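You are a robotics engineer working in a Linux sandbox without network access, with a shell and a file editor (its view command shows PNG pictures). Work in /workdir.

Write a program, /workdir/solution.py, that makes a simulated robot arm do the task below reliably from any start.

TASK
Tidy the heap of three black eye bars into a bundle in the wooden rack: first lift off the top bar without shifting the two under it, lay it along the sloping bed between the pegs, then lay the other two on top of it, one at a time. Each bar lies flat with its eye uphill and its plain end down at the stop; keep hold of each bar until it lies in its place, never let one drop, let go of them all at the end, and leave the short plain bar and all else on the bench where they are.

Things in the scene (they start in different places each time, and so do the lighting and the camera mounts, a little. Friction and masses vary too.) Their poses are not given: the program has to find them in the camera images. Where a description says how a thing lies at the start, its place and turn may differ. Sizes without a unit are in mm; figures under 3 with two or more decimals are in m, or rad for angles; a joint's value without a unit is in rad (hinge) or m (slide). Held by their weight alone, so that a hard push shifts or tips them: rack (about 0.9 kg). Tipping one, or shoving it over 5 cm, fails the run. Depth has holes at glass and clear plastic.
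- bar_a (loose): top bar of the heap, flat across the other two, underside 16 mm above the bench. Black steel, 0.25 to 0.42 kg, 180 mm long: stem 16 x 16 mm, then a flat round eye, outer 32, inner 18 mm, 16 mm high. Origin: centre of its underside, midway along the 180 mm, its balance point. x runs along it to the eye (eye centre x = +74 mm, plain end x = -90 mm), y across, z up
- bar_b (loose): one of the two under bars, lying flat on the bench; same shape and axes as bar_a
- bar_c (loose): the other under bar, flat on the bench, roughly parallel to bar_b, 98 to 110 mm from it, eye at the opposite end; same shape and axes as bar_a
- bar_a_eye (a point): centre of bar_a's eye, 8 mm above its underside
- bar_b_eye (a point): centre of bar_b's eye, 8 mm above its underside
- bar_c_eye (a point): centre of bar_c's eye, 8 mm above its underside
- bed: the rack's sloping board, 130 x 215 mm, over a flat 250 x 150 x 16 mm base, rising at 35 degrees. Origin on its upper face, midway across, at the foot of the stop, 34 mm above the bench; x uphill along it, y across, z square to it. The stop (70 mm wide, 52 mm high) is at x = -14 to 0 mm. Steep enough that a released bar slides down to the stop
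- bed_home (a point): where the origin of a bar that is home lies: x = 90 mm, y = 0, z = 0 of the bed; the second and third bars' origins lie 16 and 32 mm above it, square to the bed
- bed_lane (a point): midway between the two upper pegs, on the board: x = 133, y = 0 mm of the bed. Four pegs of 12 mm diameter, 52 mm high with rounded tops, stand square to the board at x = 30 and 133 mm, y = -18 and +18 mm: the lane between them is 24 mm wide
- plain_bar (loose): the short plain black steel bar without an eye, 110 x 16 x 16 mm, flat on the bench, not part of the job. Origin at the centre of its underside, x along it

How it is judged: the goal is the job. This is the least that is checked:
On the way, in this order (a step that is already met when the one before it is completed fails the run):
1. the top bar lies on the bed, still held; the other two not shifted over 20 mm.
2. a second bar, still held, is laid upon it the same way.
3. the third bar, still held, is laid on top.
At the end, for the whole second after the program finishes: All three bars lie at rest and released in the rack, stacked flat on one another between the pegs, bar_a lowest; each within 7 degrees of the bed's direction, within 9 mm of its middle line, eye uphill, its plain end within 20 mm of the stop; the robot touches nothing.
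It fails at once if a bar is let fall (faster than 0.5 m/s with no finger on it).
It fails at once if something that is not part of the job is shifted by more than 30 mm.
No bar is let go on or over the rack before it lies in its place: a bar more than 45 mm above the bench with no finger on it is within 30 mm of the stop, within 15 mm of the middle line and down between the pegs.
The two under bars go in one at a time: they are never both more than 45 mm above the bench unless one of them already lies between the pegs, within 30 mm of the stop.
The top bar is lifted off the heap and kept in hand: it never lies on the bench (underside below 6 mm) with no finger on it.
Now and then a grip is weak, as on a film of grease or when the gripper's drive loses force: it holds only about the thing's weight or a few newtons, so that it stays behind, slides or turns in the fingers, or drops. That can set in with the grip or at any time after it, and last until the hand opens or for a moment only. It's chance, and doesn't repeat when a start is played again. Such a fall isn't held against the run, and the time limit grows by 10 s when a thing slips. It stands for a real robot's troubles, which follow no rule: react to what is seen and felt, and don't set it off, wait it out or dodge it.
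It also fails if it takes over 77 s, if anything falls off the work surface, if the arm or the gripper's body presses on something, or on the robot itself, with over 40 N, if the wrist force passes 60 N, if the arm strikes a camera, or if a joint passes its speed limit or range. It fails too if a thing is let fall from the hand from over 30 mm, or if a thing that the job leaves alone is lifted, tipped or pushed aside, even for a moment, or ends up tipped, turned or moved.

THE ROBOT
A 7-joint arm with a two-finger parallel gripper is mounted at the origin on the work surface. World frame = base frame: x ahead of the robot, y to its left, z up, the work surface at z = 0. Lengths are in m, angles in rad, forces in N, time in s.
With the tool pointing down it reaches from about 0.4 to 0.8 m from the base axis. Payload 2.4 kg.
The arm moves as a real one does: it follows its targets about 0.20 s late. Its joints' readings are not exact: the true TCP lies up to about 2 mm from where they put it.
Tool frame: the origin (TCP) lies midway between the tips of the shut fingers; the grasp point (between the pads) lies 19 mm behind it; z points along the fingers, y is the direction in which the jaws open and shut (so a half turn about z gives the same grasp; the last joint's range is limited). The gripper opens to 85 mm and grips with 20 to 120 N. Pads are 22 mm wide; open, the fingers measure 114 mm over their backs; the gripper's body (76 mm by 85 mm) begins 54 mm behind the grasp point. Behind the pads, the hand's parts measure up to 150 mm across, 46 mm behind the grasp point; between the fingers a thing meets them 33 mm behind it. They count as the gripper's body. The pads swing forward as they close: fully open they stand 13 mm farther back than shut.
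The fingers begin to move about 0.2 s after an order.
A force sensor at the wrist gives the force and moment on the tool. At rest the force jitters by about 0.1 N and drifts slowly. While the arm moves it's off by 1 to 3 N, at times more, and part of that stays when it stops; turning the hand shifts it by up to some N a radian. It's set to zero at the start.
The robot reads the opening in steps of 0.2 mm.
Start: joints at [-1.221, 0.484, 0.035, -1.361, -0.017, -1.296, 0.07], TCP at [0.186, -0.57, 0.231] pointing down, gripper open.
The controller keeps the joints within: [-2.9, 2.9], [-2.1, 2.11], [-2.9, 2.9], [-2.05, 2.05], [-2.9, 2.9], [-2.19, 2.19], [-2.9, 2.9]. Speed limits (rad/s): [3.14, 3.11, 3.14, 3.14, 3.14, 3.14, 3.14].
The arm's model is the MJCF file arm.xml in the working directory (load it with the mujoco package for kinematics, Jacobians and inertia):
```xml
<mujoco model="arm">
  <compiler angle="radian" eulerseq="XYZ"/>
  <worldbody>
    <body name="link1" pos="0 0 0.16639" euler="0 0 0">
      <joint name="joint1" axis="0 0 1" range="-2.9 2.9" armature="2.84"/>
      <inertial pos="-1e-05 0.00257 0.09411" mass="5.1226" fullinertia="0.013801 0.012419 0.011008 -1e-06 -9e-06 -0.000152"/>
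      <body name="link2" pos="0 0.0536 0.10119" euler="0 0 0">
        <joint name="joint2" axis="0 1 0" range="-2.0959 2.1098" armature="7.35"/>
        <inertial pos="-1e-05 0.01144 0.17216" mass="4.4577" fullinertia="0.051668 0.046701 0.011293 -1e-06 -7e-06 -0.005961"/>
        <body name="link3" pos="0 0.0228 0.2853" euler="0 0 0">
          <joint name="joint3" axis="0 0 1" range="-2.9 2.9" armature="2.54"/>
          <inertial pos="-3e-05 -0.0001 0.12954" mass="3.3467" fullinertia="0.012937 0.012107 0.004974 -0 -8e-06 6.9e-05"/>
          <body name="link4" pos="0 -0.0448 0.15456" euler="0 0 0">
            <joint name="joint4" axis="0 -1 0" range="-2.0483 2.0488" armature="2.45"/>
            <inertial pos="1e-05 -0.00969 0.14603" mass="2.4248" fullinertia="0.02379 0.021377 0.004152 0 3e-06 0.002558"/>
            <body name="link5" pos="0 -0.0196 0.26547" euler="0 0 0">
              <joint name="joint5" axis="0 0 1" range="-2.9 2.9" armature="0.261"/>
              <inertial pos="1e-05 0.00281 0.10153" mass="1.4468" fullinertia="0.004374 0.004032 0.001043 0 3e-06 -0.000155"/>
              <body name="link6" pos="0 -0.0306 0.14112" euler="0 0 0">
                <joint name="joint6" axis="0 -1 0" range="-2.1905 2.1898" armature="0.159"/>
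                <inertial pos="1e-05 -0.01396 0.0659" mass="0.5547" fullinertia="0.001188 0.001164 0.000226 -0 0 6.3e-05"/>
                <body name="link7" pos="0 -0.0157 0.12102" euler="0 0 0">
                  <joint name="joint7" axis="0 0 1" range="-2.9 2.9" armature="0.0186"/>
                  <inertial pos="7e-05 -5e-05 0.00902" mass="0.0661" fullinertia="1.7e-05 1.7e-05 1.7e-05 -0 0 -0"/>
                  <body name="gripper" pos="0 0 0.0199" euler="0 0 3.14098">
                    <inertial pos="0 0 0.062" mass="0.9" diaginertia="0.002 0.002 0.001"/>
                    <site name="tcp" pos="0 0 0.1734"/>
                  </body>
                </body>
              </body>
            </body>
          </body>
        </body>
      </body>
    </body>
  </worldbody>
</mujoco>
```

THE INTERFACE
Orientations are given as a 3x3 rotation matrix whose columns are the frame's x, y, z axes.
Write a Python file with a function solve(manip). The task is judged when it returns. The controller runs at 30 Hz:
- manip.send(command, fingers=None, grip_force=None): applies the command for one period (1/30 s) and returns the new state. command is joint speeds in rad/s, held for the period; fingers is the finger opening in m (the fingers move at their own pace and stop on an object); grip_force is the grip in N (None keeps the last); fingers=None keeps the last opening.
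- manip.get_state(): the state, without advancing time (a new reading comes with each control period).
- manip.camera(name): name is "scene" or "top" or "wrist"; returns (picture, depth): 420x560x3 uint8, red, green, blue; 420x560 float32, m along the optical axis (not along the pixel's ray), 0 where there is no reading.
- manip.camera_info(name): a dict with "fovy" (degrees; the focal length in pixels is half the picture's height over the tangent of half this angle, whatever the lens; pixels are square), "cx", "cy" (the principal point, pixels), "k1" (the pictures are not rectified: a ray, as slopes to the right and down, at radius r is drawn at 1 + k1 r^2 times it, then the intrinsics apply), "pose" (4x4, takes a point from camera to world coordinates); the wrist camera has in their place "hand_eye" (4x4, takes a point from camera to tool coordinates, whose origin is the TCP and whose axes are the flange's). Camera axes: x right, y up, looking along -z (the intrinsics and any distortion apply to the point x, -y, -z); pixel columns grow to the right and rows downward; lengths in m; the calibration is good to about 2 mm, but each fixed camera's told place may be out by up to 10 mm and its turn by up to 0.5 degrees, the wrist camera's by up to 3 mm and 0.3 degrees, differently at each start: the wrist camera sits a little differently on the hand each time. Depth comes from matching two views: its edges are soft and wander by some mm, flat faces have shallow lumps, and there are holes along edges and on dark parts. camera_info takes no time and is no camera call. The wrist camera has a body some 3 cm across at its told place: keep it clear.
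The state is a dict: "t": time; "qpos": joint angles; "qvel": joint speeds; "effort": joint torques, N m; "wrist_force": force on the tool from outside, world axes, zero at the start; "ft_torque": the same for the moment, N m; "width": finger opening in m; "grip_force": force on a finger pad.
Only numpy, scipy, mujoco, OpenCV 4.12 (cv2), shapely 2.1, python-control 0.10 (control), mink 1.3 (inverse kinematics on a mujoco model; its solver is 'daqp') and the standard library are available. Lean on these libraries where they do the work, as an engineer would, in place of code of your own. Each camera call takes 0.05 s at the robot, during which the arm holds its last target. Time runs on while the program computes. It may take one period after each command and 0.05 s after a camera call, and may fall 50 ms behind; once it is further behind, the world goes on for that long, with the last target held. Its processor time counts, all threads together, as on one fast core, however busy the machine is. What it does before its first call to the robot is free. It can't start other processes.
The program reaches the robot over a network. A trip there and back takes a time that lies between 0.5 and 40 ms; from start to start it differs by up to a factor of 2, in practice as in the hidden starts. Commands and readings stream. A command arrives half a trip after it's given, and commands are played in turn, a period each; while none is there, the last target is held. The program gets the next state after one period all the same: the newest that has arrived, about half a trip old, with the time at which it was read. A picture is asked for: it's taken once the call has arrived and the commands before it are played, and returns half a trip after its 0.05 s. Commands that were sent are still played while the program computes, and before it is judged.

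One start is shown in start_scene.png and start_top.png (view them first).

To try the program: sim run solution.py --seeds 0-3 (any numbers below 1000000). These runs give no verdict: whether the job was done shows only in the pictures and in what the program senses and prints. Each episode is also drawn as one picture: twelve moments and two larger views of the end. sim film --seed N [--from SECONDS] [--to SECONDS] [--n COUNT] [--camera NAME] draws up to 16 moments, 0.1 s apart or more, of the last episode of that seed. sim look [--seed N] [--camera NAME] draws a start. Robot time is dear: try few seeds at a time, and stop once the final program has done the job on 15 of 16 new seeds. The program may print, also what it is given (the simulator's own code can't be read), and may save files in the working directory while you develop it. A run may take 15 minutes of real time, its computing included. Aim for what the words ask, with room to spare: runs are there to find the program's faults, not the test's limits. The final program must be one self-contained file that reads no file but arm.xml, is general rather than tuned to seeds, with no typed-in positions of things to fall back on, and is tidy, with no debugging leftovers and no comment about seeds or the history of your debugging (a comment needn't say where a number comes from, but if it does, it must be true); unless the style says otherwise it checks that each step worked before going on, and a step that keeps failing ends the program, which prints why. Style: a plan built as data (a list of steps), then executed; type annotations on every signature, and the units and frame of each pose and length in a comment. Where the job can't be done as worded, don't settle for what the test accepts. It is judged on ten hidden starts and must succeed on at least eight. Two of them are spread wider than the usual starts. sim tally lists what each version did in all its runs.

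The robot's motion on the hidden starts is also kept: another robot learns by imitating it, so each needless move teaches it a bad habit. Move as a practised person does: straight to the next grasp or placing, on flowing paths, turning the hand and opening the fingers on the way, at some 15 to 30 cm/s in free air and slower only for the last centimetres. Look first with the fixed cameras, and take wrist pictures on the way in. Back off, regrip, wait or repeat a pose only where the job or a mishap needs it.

View /workdir/start_scene.png

View /workdir/start_top.png

```bash
cd /workdir; ls -la; sim --help; cat arm.xml | head -5; nproc; python -c "import matplotlib" 
```

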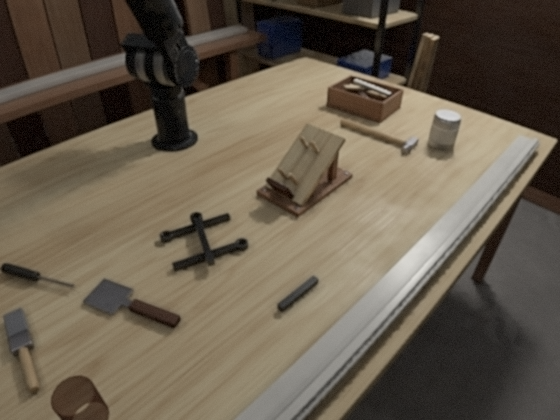

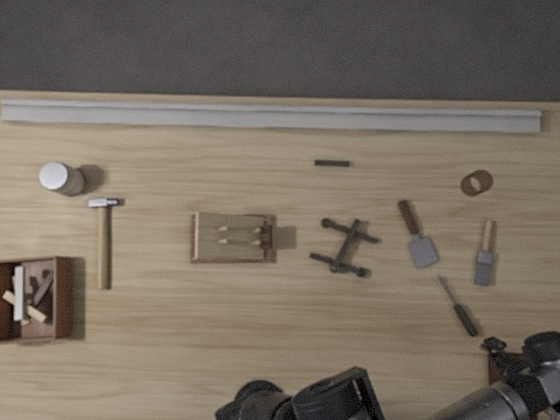

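```text
total 652
drwxr-xr-x  3 agent agent   4096 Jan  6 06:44 .
drwxr-xr-x 23 root  root    4096 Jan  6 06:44 ..
-rw-r--r--  1 agent agent   2407 Jan  1  1970 arm.xml
drwxr-xr-x  2 agent agent   4096 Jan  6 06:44 pics
-rw-r--r--  1 agent agent 326729 Jan  1  1970 start_scene.png
-rw-r--r--  1 agent agent 323516 Jan  1  1970 start_top.png
usage: sim [-h] {run,look,film,tally} ...

positional arguments:
  {run,look,film,tally}

options:
  -h, --help            show this help message and exit
<mujoco model="arm">
  <compiler angle="radian" eulerseq="XYZ"/>
  <worldbody>
    <body name="link1" pos="0 0 0.16639" euler="0 0 0">
      <joint name="joint1" axis="0 0 1" range="-2.9 2.9" armature="2.84"/>
4
```

```bash
cd /workdir; sim run --help; sim look --help; sim film --help; ls pics; for s in 1 2 3 4 5 6; do sim look --seed $s --camera top; done
```

```text
usage: sim run [-h] [--seeds SEEDS] [--film] program

positional arguments:
  program

options:
  -h, --help     show this help message and exit
  --seeds SEEDS
  --film
usage: sim look [-h] [--seed SEED] [--camera CAMERA]

options:
  -h, --help       show this help message and exit
  --seed SEED
  --camera CAMERA
usage: sim film [-h] [--seed SEED] [--from START] [--to STOP] [--n N]
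                [--camera CAMERA]

options:
  -h, --help       show this help message and exit
  --seed SEED
  --from START
  --to STOP
  --n N
  --camera CAMERA
picture: /workdir/pics/look_1.png
picture: /workdir/pics/look_2.png
picture: /workdir/pics/look_3.png
picture: /workdir/pics/look_4.png
picture: /workdir/pics/look_5.png
picture: /workdir/pics/look_6.png
```

```bash
cd /workdir; python -c "
import cv2,numpy as np
im=[cv2.imread(f'pics/look_{i}.png') for i in range(1,7)]
print(im[0].shape)
cv2.imwrite('m.png',np.vstack([np.hstack(im[:3]),np.hstack(im[3:])]))"
cat > cap.py <<'E'
import numpy as np, pickle, time, os
def solve(manip):
    d={'st':manip.get_state()}
    for c in ('scene','top','wrist'):
        d[c]=(manip.camera_info(c),[manip.camera(c) for _ in range(3)])
    print(d['st'], manip.get_state()['t'])
    for c in ('scene','top','wrist'): print(d[c][0])
    i=0
    while os.path.exists(f'/workdir/data/cap{i}.pkl'): i+=1
    pickle.dump(d,open(f'/workdir/data/cap{i}.pkl','wb'))
E
mkdir -p data; sim run cap.py --seeds 0-0; ls data
```

View /workdir/m.png

```text
(420, 560, 3)
seed 0: ran (1.76 s)
  peaks (forces smoothed over 0.04 s; joint_speed as a share of its limit): {'wrist_N': 0.02, 'joint_speed': 0.0}
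  printed:
    {'t': 0.0, 'qpos': array([-1.22130324,  0.48552183,  0.03537393, -1.36185967, -0.01700968,
           -1.29650542,  0.07010604]), 'qvel': array([-7.57669838e-04, -3.22819678e-04, -5.97854462e-04, -1.22903854e-05,
            4.27573696e-04,  1.10239945e-03,  2.05190689e-04]), 'effort': array([-4.23079527e-02, -3.51162633e+01, -1.51286839e+00,  1.42275787e+01,
           -6.28217535e-01, -1.00316713e-02,  3.87767162e-02]), 'wrist_force': array([0., 0., 0.]), 'ft_torque': array([-0.00255239, -0.00165098, -0.0038392 ]), 'grip_force': 0.0, 'width': 0.085426} 0.4583
    {'fovy': 55.261304783228134, 'cx': 277.83414005844423, 'cy': 206.35023360533452, 'k1': -0.11450910911238461, 'pose': array([[ 0.7347835 , -0.40747709,  0.54226896,  1.09724024],
           [ 0.67828204,  0.43530784, -0.59198019, -0.66035127],
           [ 0.00516444,  0.80278858,  0.59624142,  0.67574627],
           [ 0.        ,  0.        ,  0.        ,  1.        ]])}
    {'fovy': 52.34897627047988, 'cx': 287.9302679816166, 'cy': 212.48531472026664, 'k1': 0.02469840514735304, 'pose': array([[ 8.12116941e-03,  9.88046038e-01, -1.53945035e-01,
             3.77908414e-01],
           [-9.99966999e-01,  8.05756352e-03, -1.03710846e-03,
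            -7.59503003e-02],
           [ 2.15710996e-04,  1.53948377e-01,  9.88078869e-01,
             1.35229525e+00],
           [ 0.00000000e+00,  0.00000000e+00,  0.00000000e+00,
             1.00000000e+00]])}
    {'fovy': 61.52147967284919, 'cx': 278.6369158121515, 'cy': 207.91350414924545, 'k1': -0.08291752898426667, 'hand_eye': array([[-2.83951211e-04,  9.47651497e-01,  3.19306374e-01,
             8.32076966e-02],
           [ 9.99999957e-01,  2.94358327e-04,  1.56654873e-05,
            -1.95950818e-03],
           [-7.91450674e-05,  3.19306364e-01, -9.47651539e-01,
            -1.42876990e-01],
           [ 0.00000000e+00,  0.00000000e+00,  0.00000000e+00,
             1.00000000e+00]])}
1 run
cap0.pkl
```

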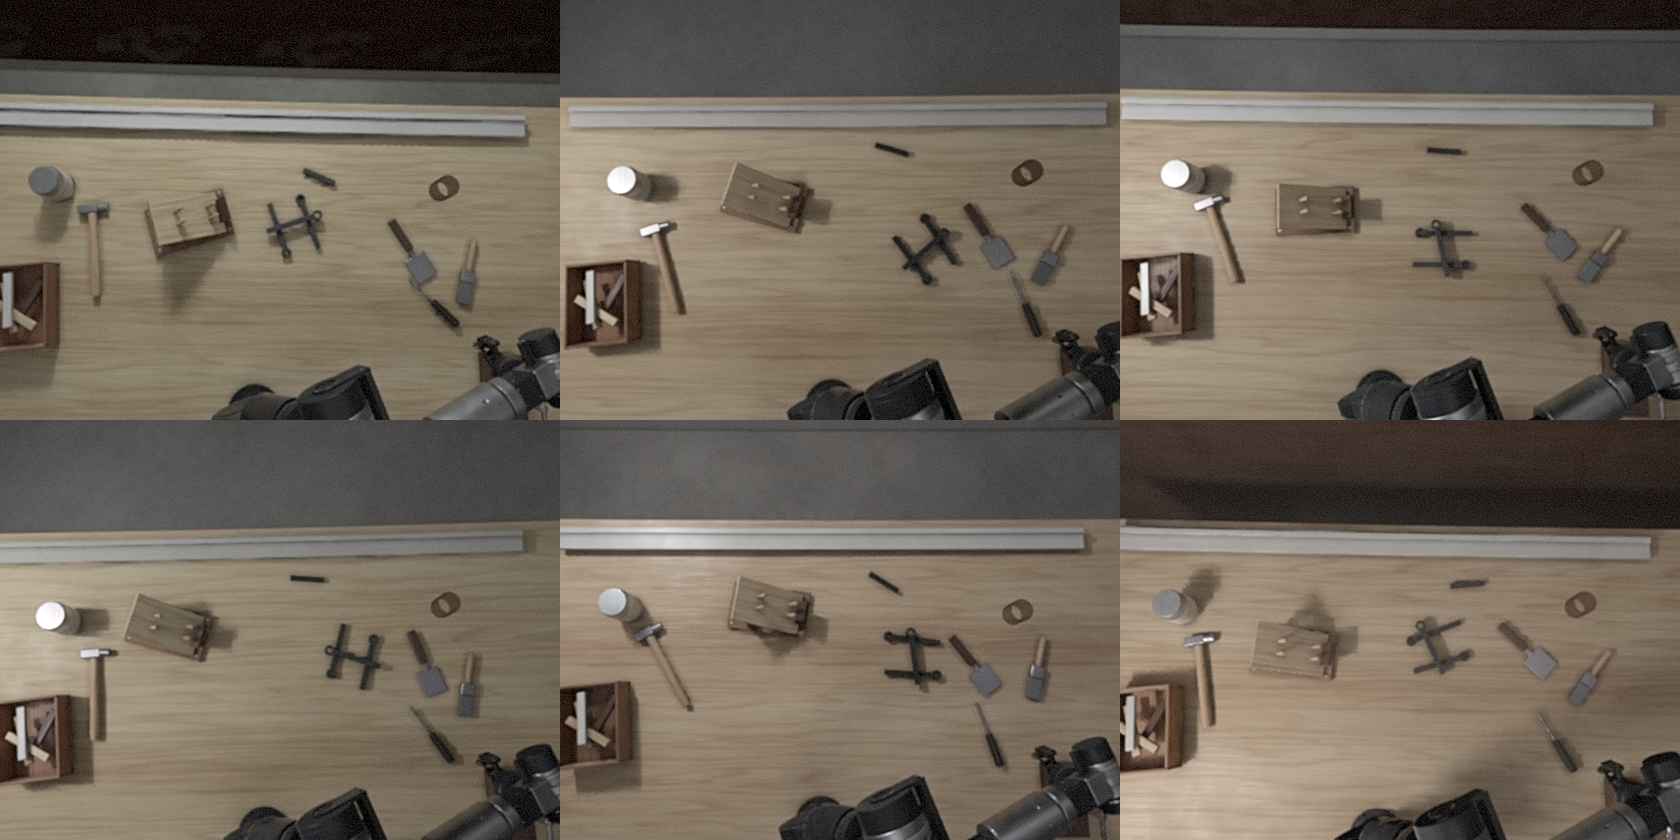

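```bash
cd /workdir; cat > util.py <<'E'
import numpy as np, cv2, pickle
def cloud(info, depth, T):
    h,w=depth.shape; f=h/2/np.tan(np.radians(info['fovy'])/2)
    u,v=np.meshgrid(np.arange(w),np.arange(h))
    xd=(u-info['cx'])/f; yd=(v-info['cy'])/f; x,y=xd.copy(),yd.copy()
    for _ in range(10):
        s=1+info['k1']*(x*x+y*y); x=xd/s; y=yd/s
    P=np.stack([x*depth,-y*depth,-depth],-1)
    return P@T[:3,:3].T+T[:3,3]
def col(z,valid,lo,hi):
    c=cv2.applyColorMap(np.clip((z-lo)/(hi-lo)*255,0,255).astype(np.uint8),cv2.COLORMAP_TURBO); c[~valid]=0; return c
E
python -c "
from util import *
d=pickle.load(open('data/cap0.pkl','rb'))
rows=[]
for c in ('scene','top'):
    info,fr=d[c]; P=cloud(info,fr[0][1],info['pose'])
    rows.append(np.hstack([fr[0][0][...,::-1],col(P[...,2],fr[0][1]>0,-.02,.06),col(P[...,2],fr[0][1]>0,-.02,.18)]))
    print(np.std(fr[0][1][250:300,100:150]-fr[1][1][250:300,100:150]),np.std(P[270:320,200:300,2]),np.mean(P[270:320,200:300,2]), np.std(fr[0][0].astype(float)-fr[1][0]))
info,fr=d['wrist']
rows.append(np.hstack([fr[0][0][...,::-1],col(fr[0][1],fr[0][1]>0,0.05,.5),col(fr[0][1],fr[0][1]>0,.1,.2)]))
cv2.imwrite('m.png',np.vstack(rows))"
```

View /workdir/m.png

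```text
0.08650756 0.03650063891818656 0.013152424066098576 2.925637713160281
0.10308268 0.09698235789880712 0.011557707268145732 4.8836230787032004
```

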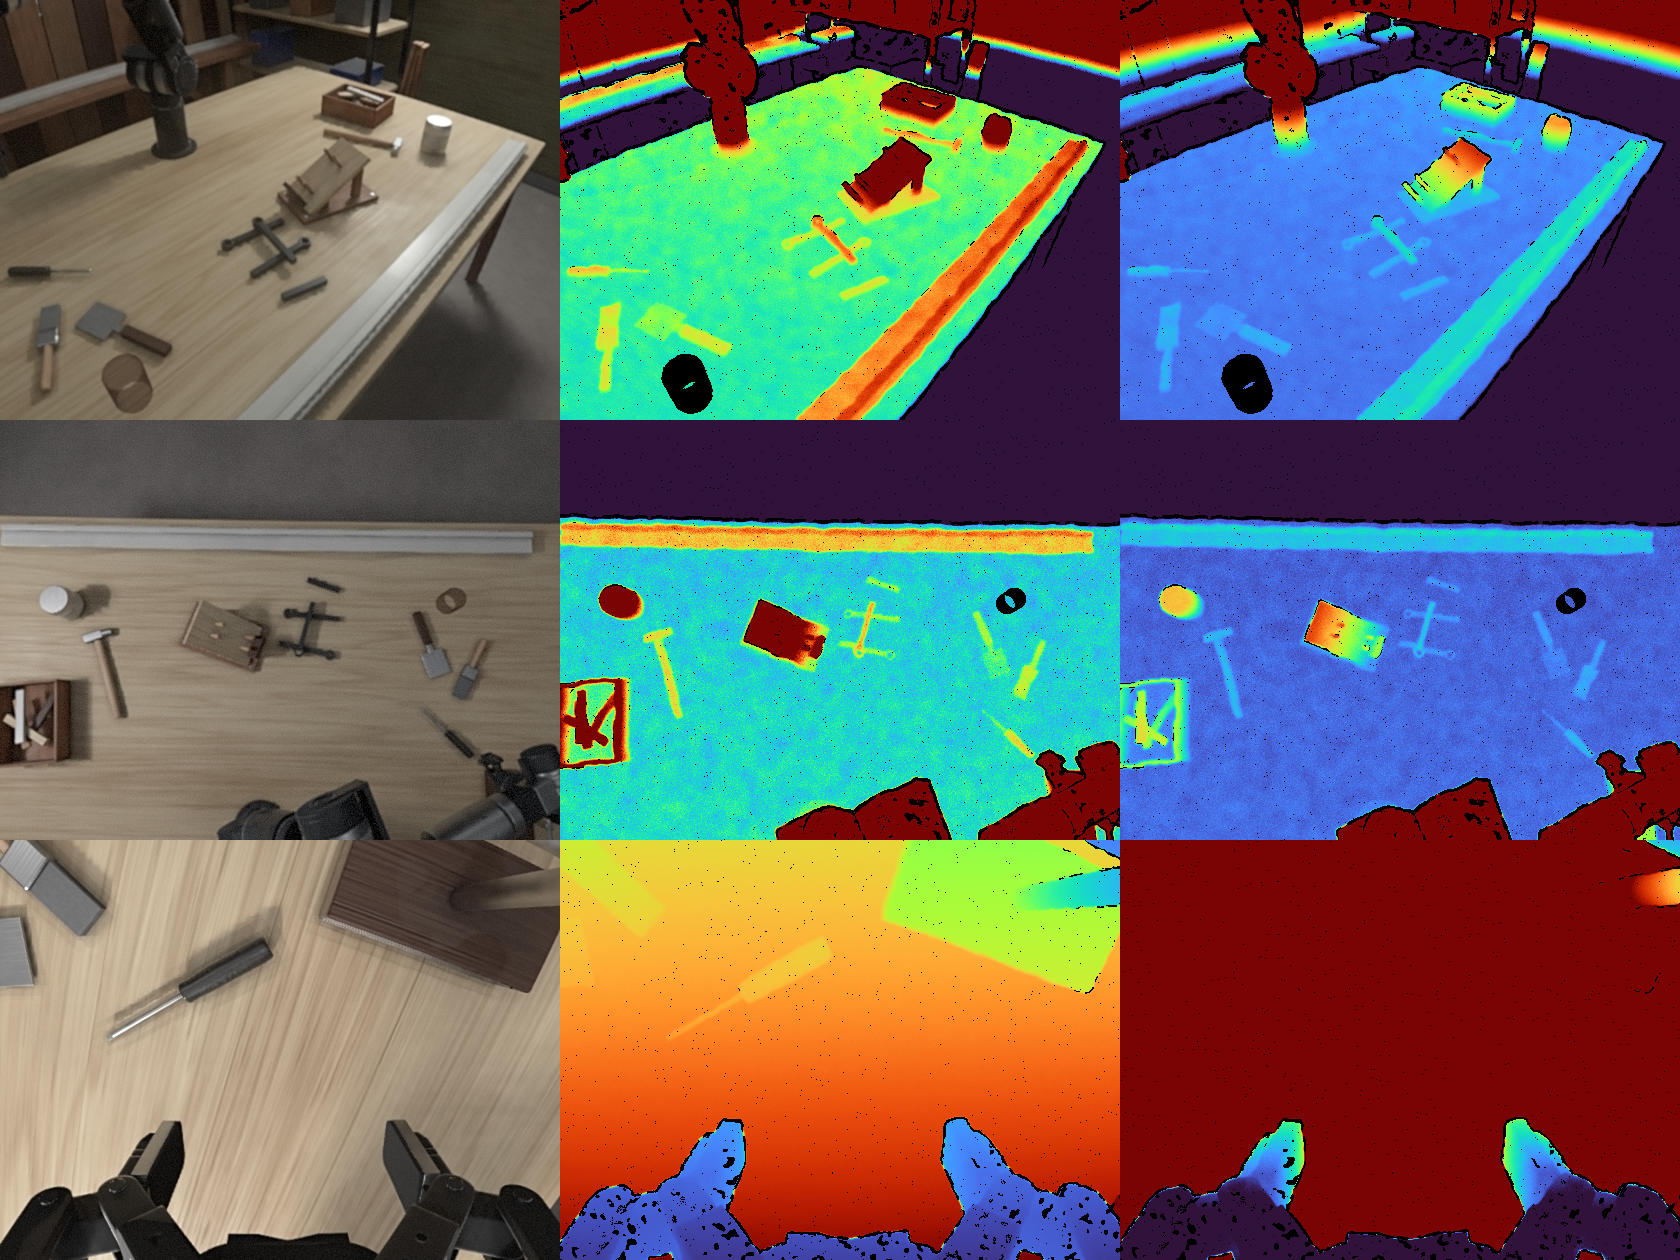

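```bash
cd /workdir; sed -i 's/range(3)/range(1)/; /print/d' cap.py; sim run cap.py --seeds 1-11 | tail -3; python -c "
from util import *
import mujoco
m=mujoco.MjModel.from_xml_path('arm.xml'); dd=mujoco.MjData(m)
ims=[]
for i in range(4):
  d=pickle.load(open(f'data/cap{i}.pkl','rb'))
  dd.qpos[:]=d['st']['qpos']; mujoco.mj_kinematics(m,dd)
  T=np.eye(4);T[:3,:3]=dd.site_xmat[0].reshape(3,3);T[:3,3]=dd.site_xpos[0]
  if i==0: print(T)
  H=np.full((300,480),-1.)
  for c in ('scene','top','wrist'):
    info,fr=d[c]; P=cloud(info,fr[0][1],info['pose'] if c!='wrist' else T@info['hand_eye'])[fr[0][1]>0]
    r=((1.1-P[:,0])/.004).astype(int); cc=((.96-P[:,1])/.004).astype(int); k=(r>=0)&(r<300)&(cc>=0)&(cc<480)
    np.maximum.at(H,(r[k],cc[k]),P[k,2])
    if c=='wrist': 
      Q=P[(P[:,2]>.08)&(P[:,0]>.25)]; print(Q.min(0) if len(Q) else 0,Q.max(0) if len(Q) else 0)
  ims.append(cv2.resize(col(H,H>-.5,0,.4),None,fx=1.7,fy=1.7,interpolation=0))
cv2.imwrite('m.png',np.vstack([np.hstack(ims[:2]),np.hstack(ims[2:])]))"; ls pics
```

View /workdir/m.png

```text
seed 11: ran (1.45 s)
  peaks (forces smoothed over 0.04 s; joint_speed as a share of its limit): {'wrist_N': 0.02, 'joint_speed': 0.0}
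11 run
[[ 3.10698947e-01 -9.50508169e-01 -6.20506373e-04  1.86267343e-01]
 [-9.50506263e-01 -3.10699566e-01  1.90378104e-03 -5.69905754e-01]
 [-2.00235049e-03 -1.70757051e-06 -9.99997995e-01  2.30304975e-01]
 [ 0.00000000e+00  0.00000000e+00  0.00000000e+00  1.00000000e+00]]
[ 0.250024   -0.56259118  0.08181249] [ 0.40516144 -0.26189301  0.31794784]
[ 0.25000369 -0.56456177  0.08212137] [ 0.41723634 -0.25806272  0.31912995]
[ 0.25000103 -0.56427421  0.08518113] [ 0.39863819 -0.27465246  0.31940516]
[ 0.25000048 -0.56301212  0.08629047] [ 0.32078943 -0.25253891  0.31850944]
look_1.png
look_2.png
look_3.png
look_4.png
look_5.png
look_6.png
```

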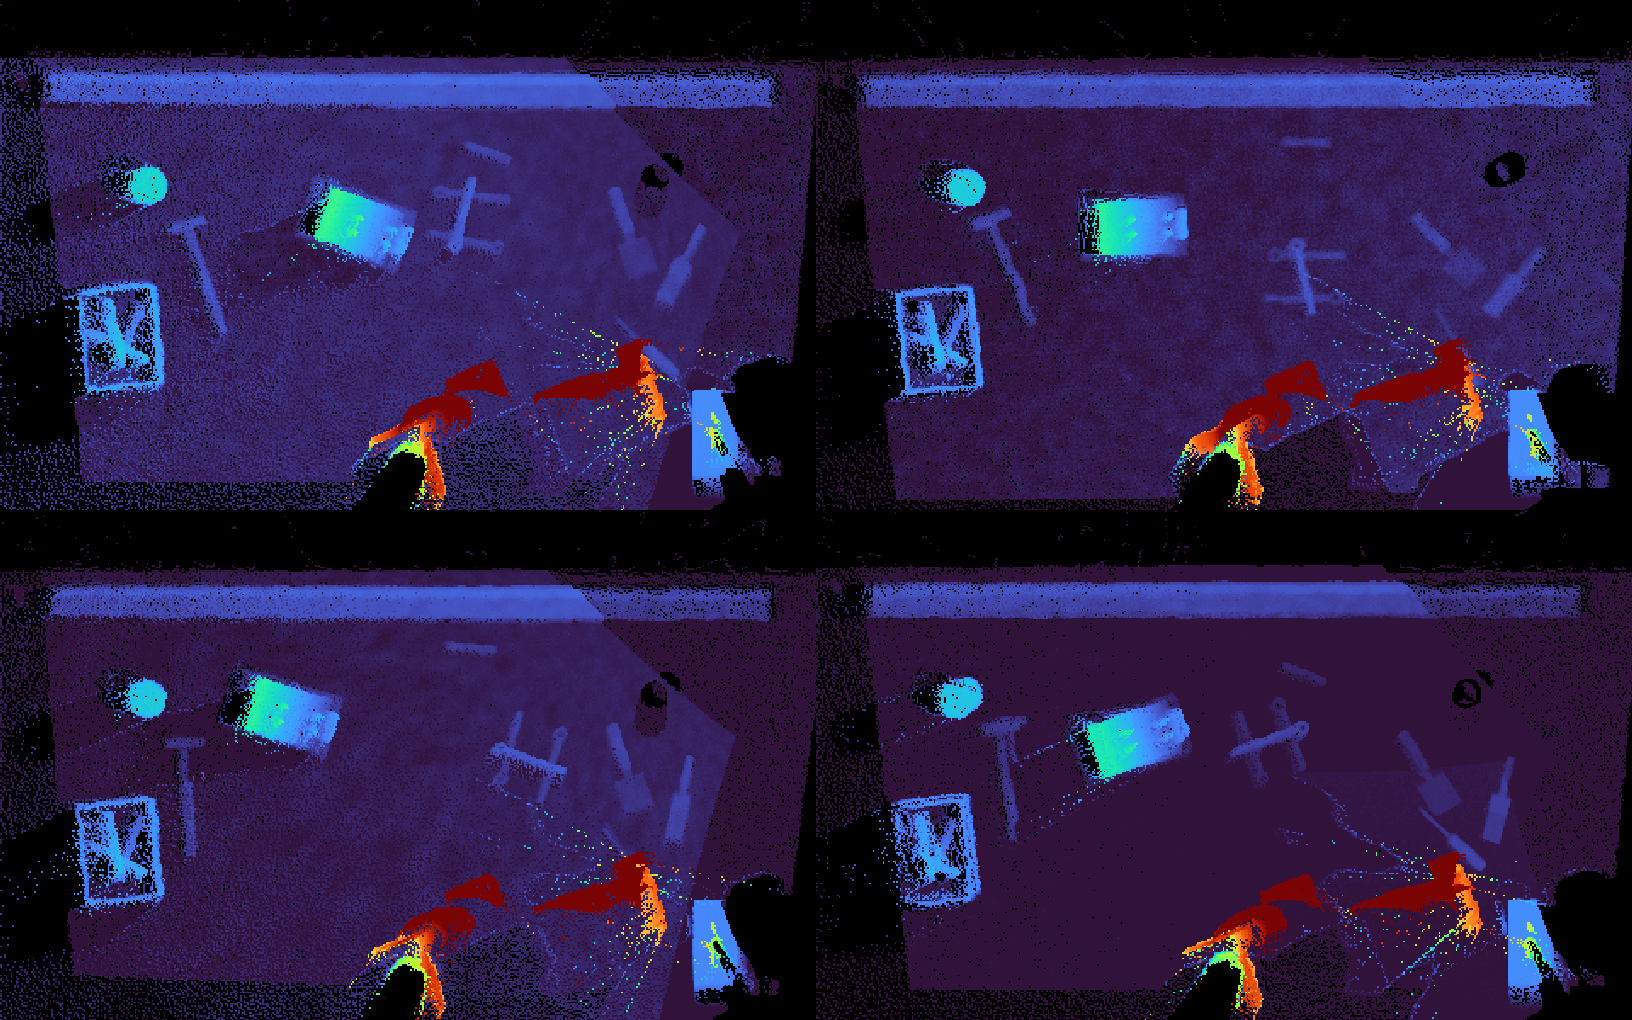

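```bash
cd /workdir; cat > p1.py <<'E'
from __future__ import annotations
import numpy as np, cv2
from scipy.spatial.transform import Rotation
Array=np.ndarray
SLOPE=np.radians(35); BED_Z=.034
def frame(rot,pos):
    T=np.eye(4);T[:3,:3]=rot;T[:3,3]=pos;return T
def apply(T,p): return p@T[:3,:3].T+T[:3,3]
def rot_z(a): return Rotation.from_rotvec([0,0,a]).as_matrix()
def bed_frame(x,y,yaw,z=BED_Z): return frame(Rotation.from_euler('ZY',[yaw,-SLOPE]).as_matrix(),[x,y,z])
def rays(info):
    f=210/np.tan(np.radians(info['fovy'])/2)
    u,v=np.meshgrid((np.arange(560)-info['cx'])/f,(np.arange(420)-info['cy'])/f)
    r2=u*u+v*v; s=np.ones_like(u)
    for _ in range(6): s=1+info['k1']*r2/s**2
    return np.stack([u/s,-v/s,-np.ones_like(u)],-1).astype(np.float32)
def project(info,T,p):
    f=210/np.tan(np.radians(info['fovy'])/2)
    c=apply(np.linalg.inv(T),p); x=c[...,0]/-c[...,2]; y=c[...,1]/c[...,2]; s=f*(1+info['k1']*(x*x+y*y))
    return np.stack([info['cx']+s*x,info['cy']+s*y],-1)
def level(P):
    p=P[(np.abs(P[:,2])<.04)&(P[:,0]>.2)&(P[:,0]<.8)&(abs(P[:,1])<.6)][::7]
    A=np.c_[p[:,:2],np.ones(len(p))]; k=np.ones(len(p),bool)
    for tol in (.01,.005,.004,.004):
        c=np.linalg.lstsq(A[k],p[k,2],rcond=None)[0]; k=abs(A@c-p[:,2])<tol
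    return c
E
cat > t1.py <<'E'
from p1 import *
from util import col
import pickle,time
ims=[]
for i in range(12):
    d=pickle.load(open(f'data/cap{i}.pkl','rb')); info,fr=d['top']; rgb,dep=fr[0]
    P=apply(info['pose'],rays(info)*dep[...,None]); c=level(P[dep>0]); print(c)
    h=P[...,2]-P[...,:2]@c[:2]-c[2]
    g=np.stack(np.meshgrid(np.arange(.8,.35,-.002),np.arange(.4,-.45,-.002),indexing='ij'),-1)
    uv=project(info,info['pose'],np.concatenate([g,np.full(g.shape[:2]+(1,),.02)],-1)).astype(np.float32)
    H=cv2.remap(np.where(dep>0,h,-1).astype(np.float32),uv,None,cv2.INTER_NEAREST)
    ims.append(np.hstack([col(H,H>-.5,-.005,.04),cv2.remap(rgb[...,::-1].copy(),uv,None,cv2.INTER_LINEAR)]))
cv2.imwrite('m.png',np.vstack([np.hstack(ims[i:i+2]) for i in range(0,12,2)]))
E
python t1.py
```

View /workdir/m.png

```text
[-4.35683703e-03 -8.69684366e-05  6.18435662e-03]
[-0.00321719 -0.00676778  0.00616265]
[-0.0021272   0.00217024 -0.00728237]
[-0.000792   0.0074469 -0.0100989]
[0.00094963 0.00167481 0.00723537]
[ 0.00242086 -0.00523809 -0.00110231]
[-7.18026838e-04 -9.50900510e-05 -6.20694035e-03]
[ 0.00627567 -0.00058372 -0.0034308 ]
[-0.00039429 -0.00174171  0.002391  ]
[ 0.00061674 -0.00146404  0.00425658]
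[-0.00397098  0.00732881 -0.00048644]
[-6.06245699e-03 -5.68026541e-05  2.58502160e-03]
```

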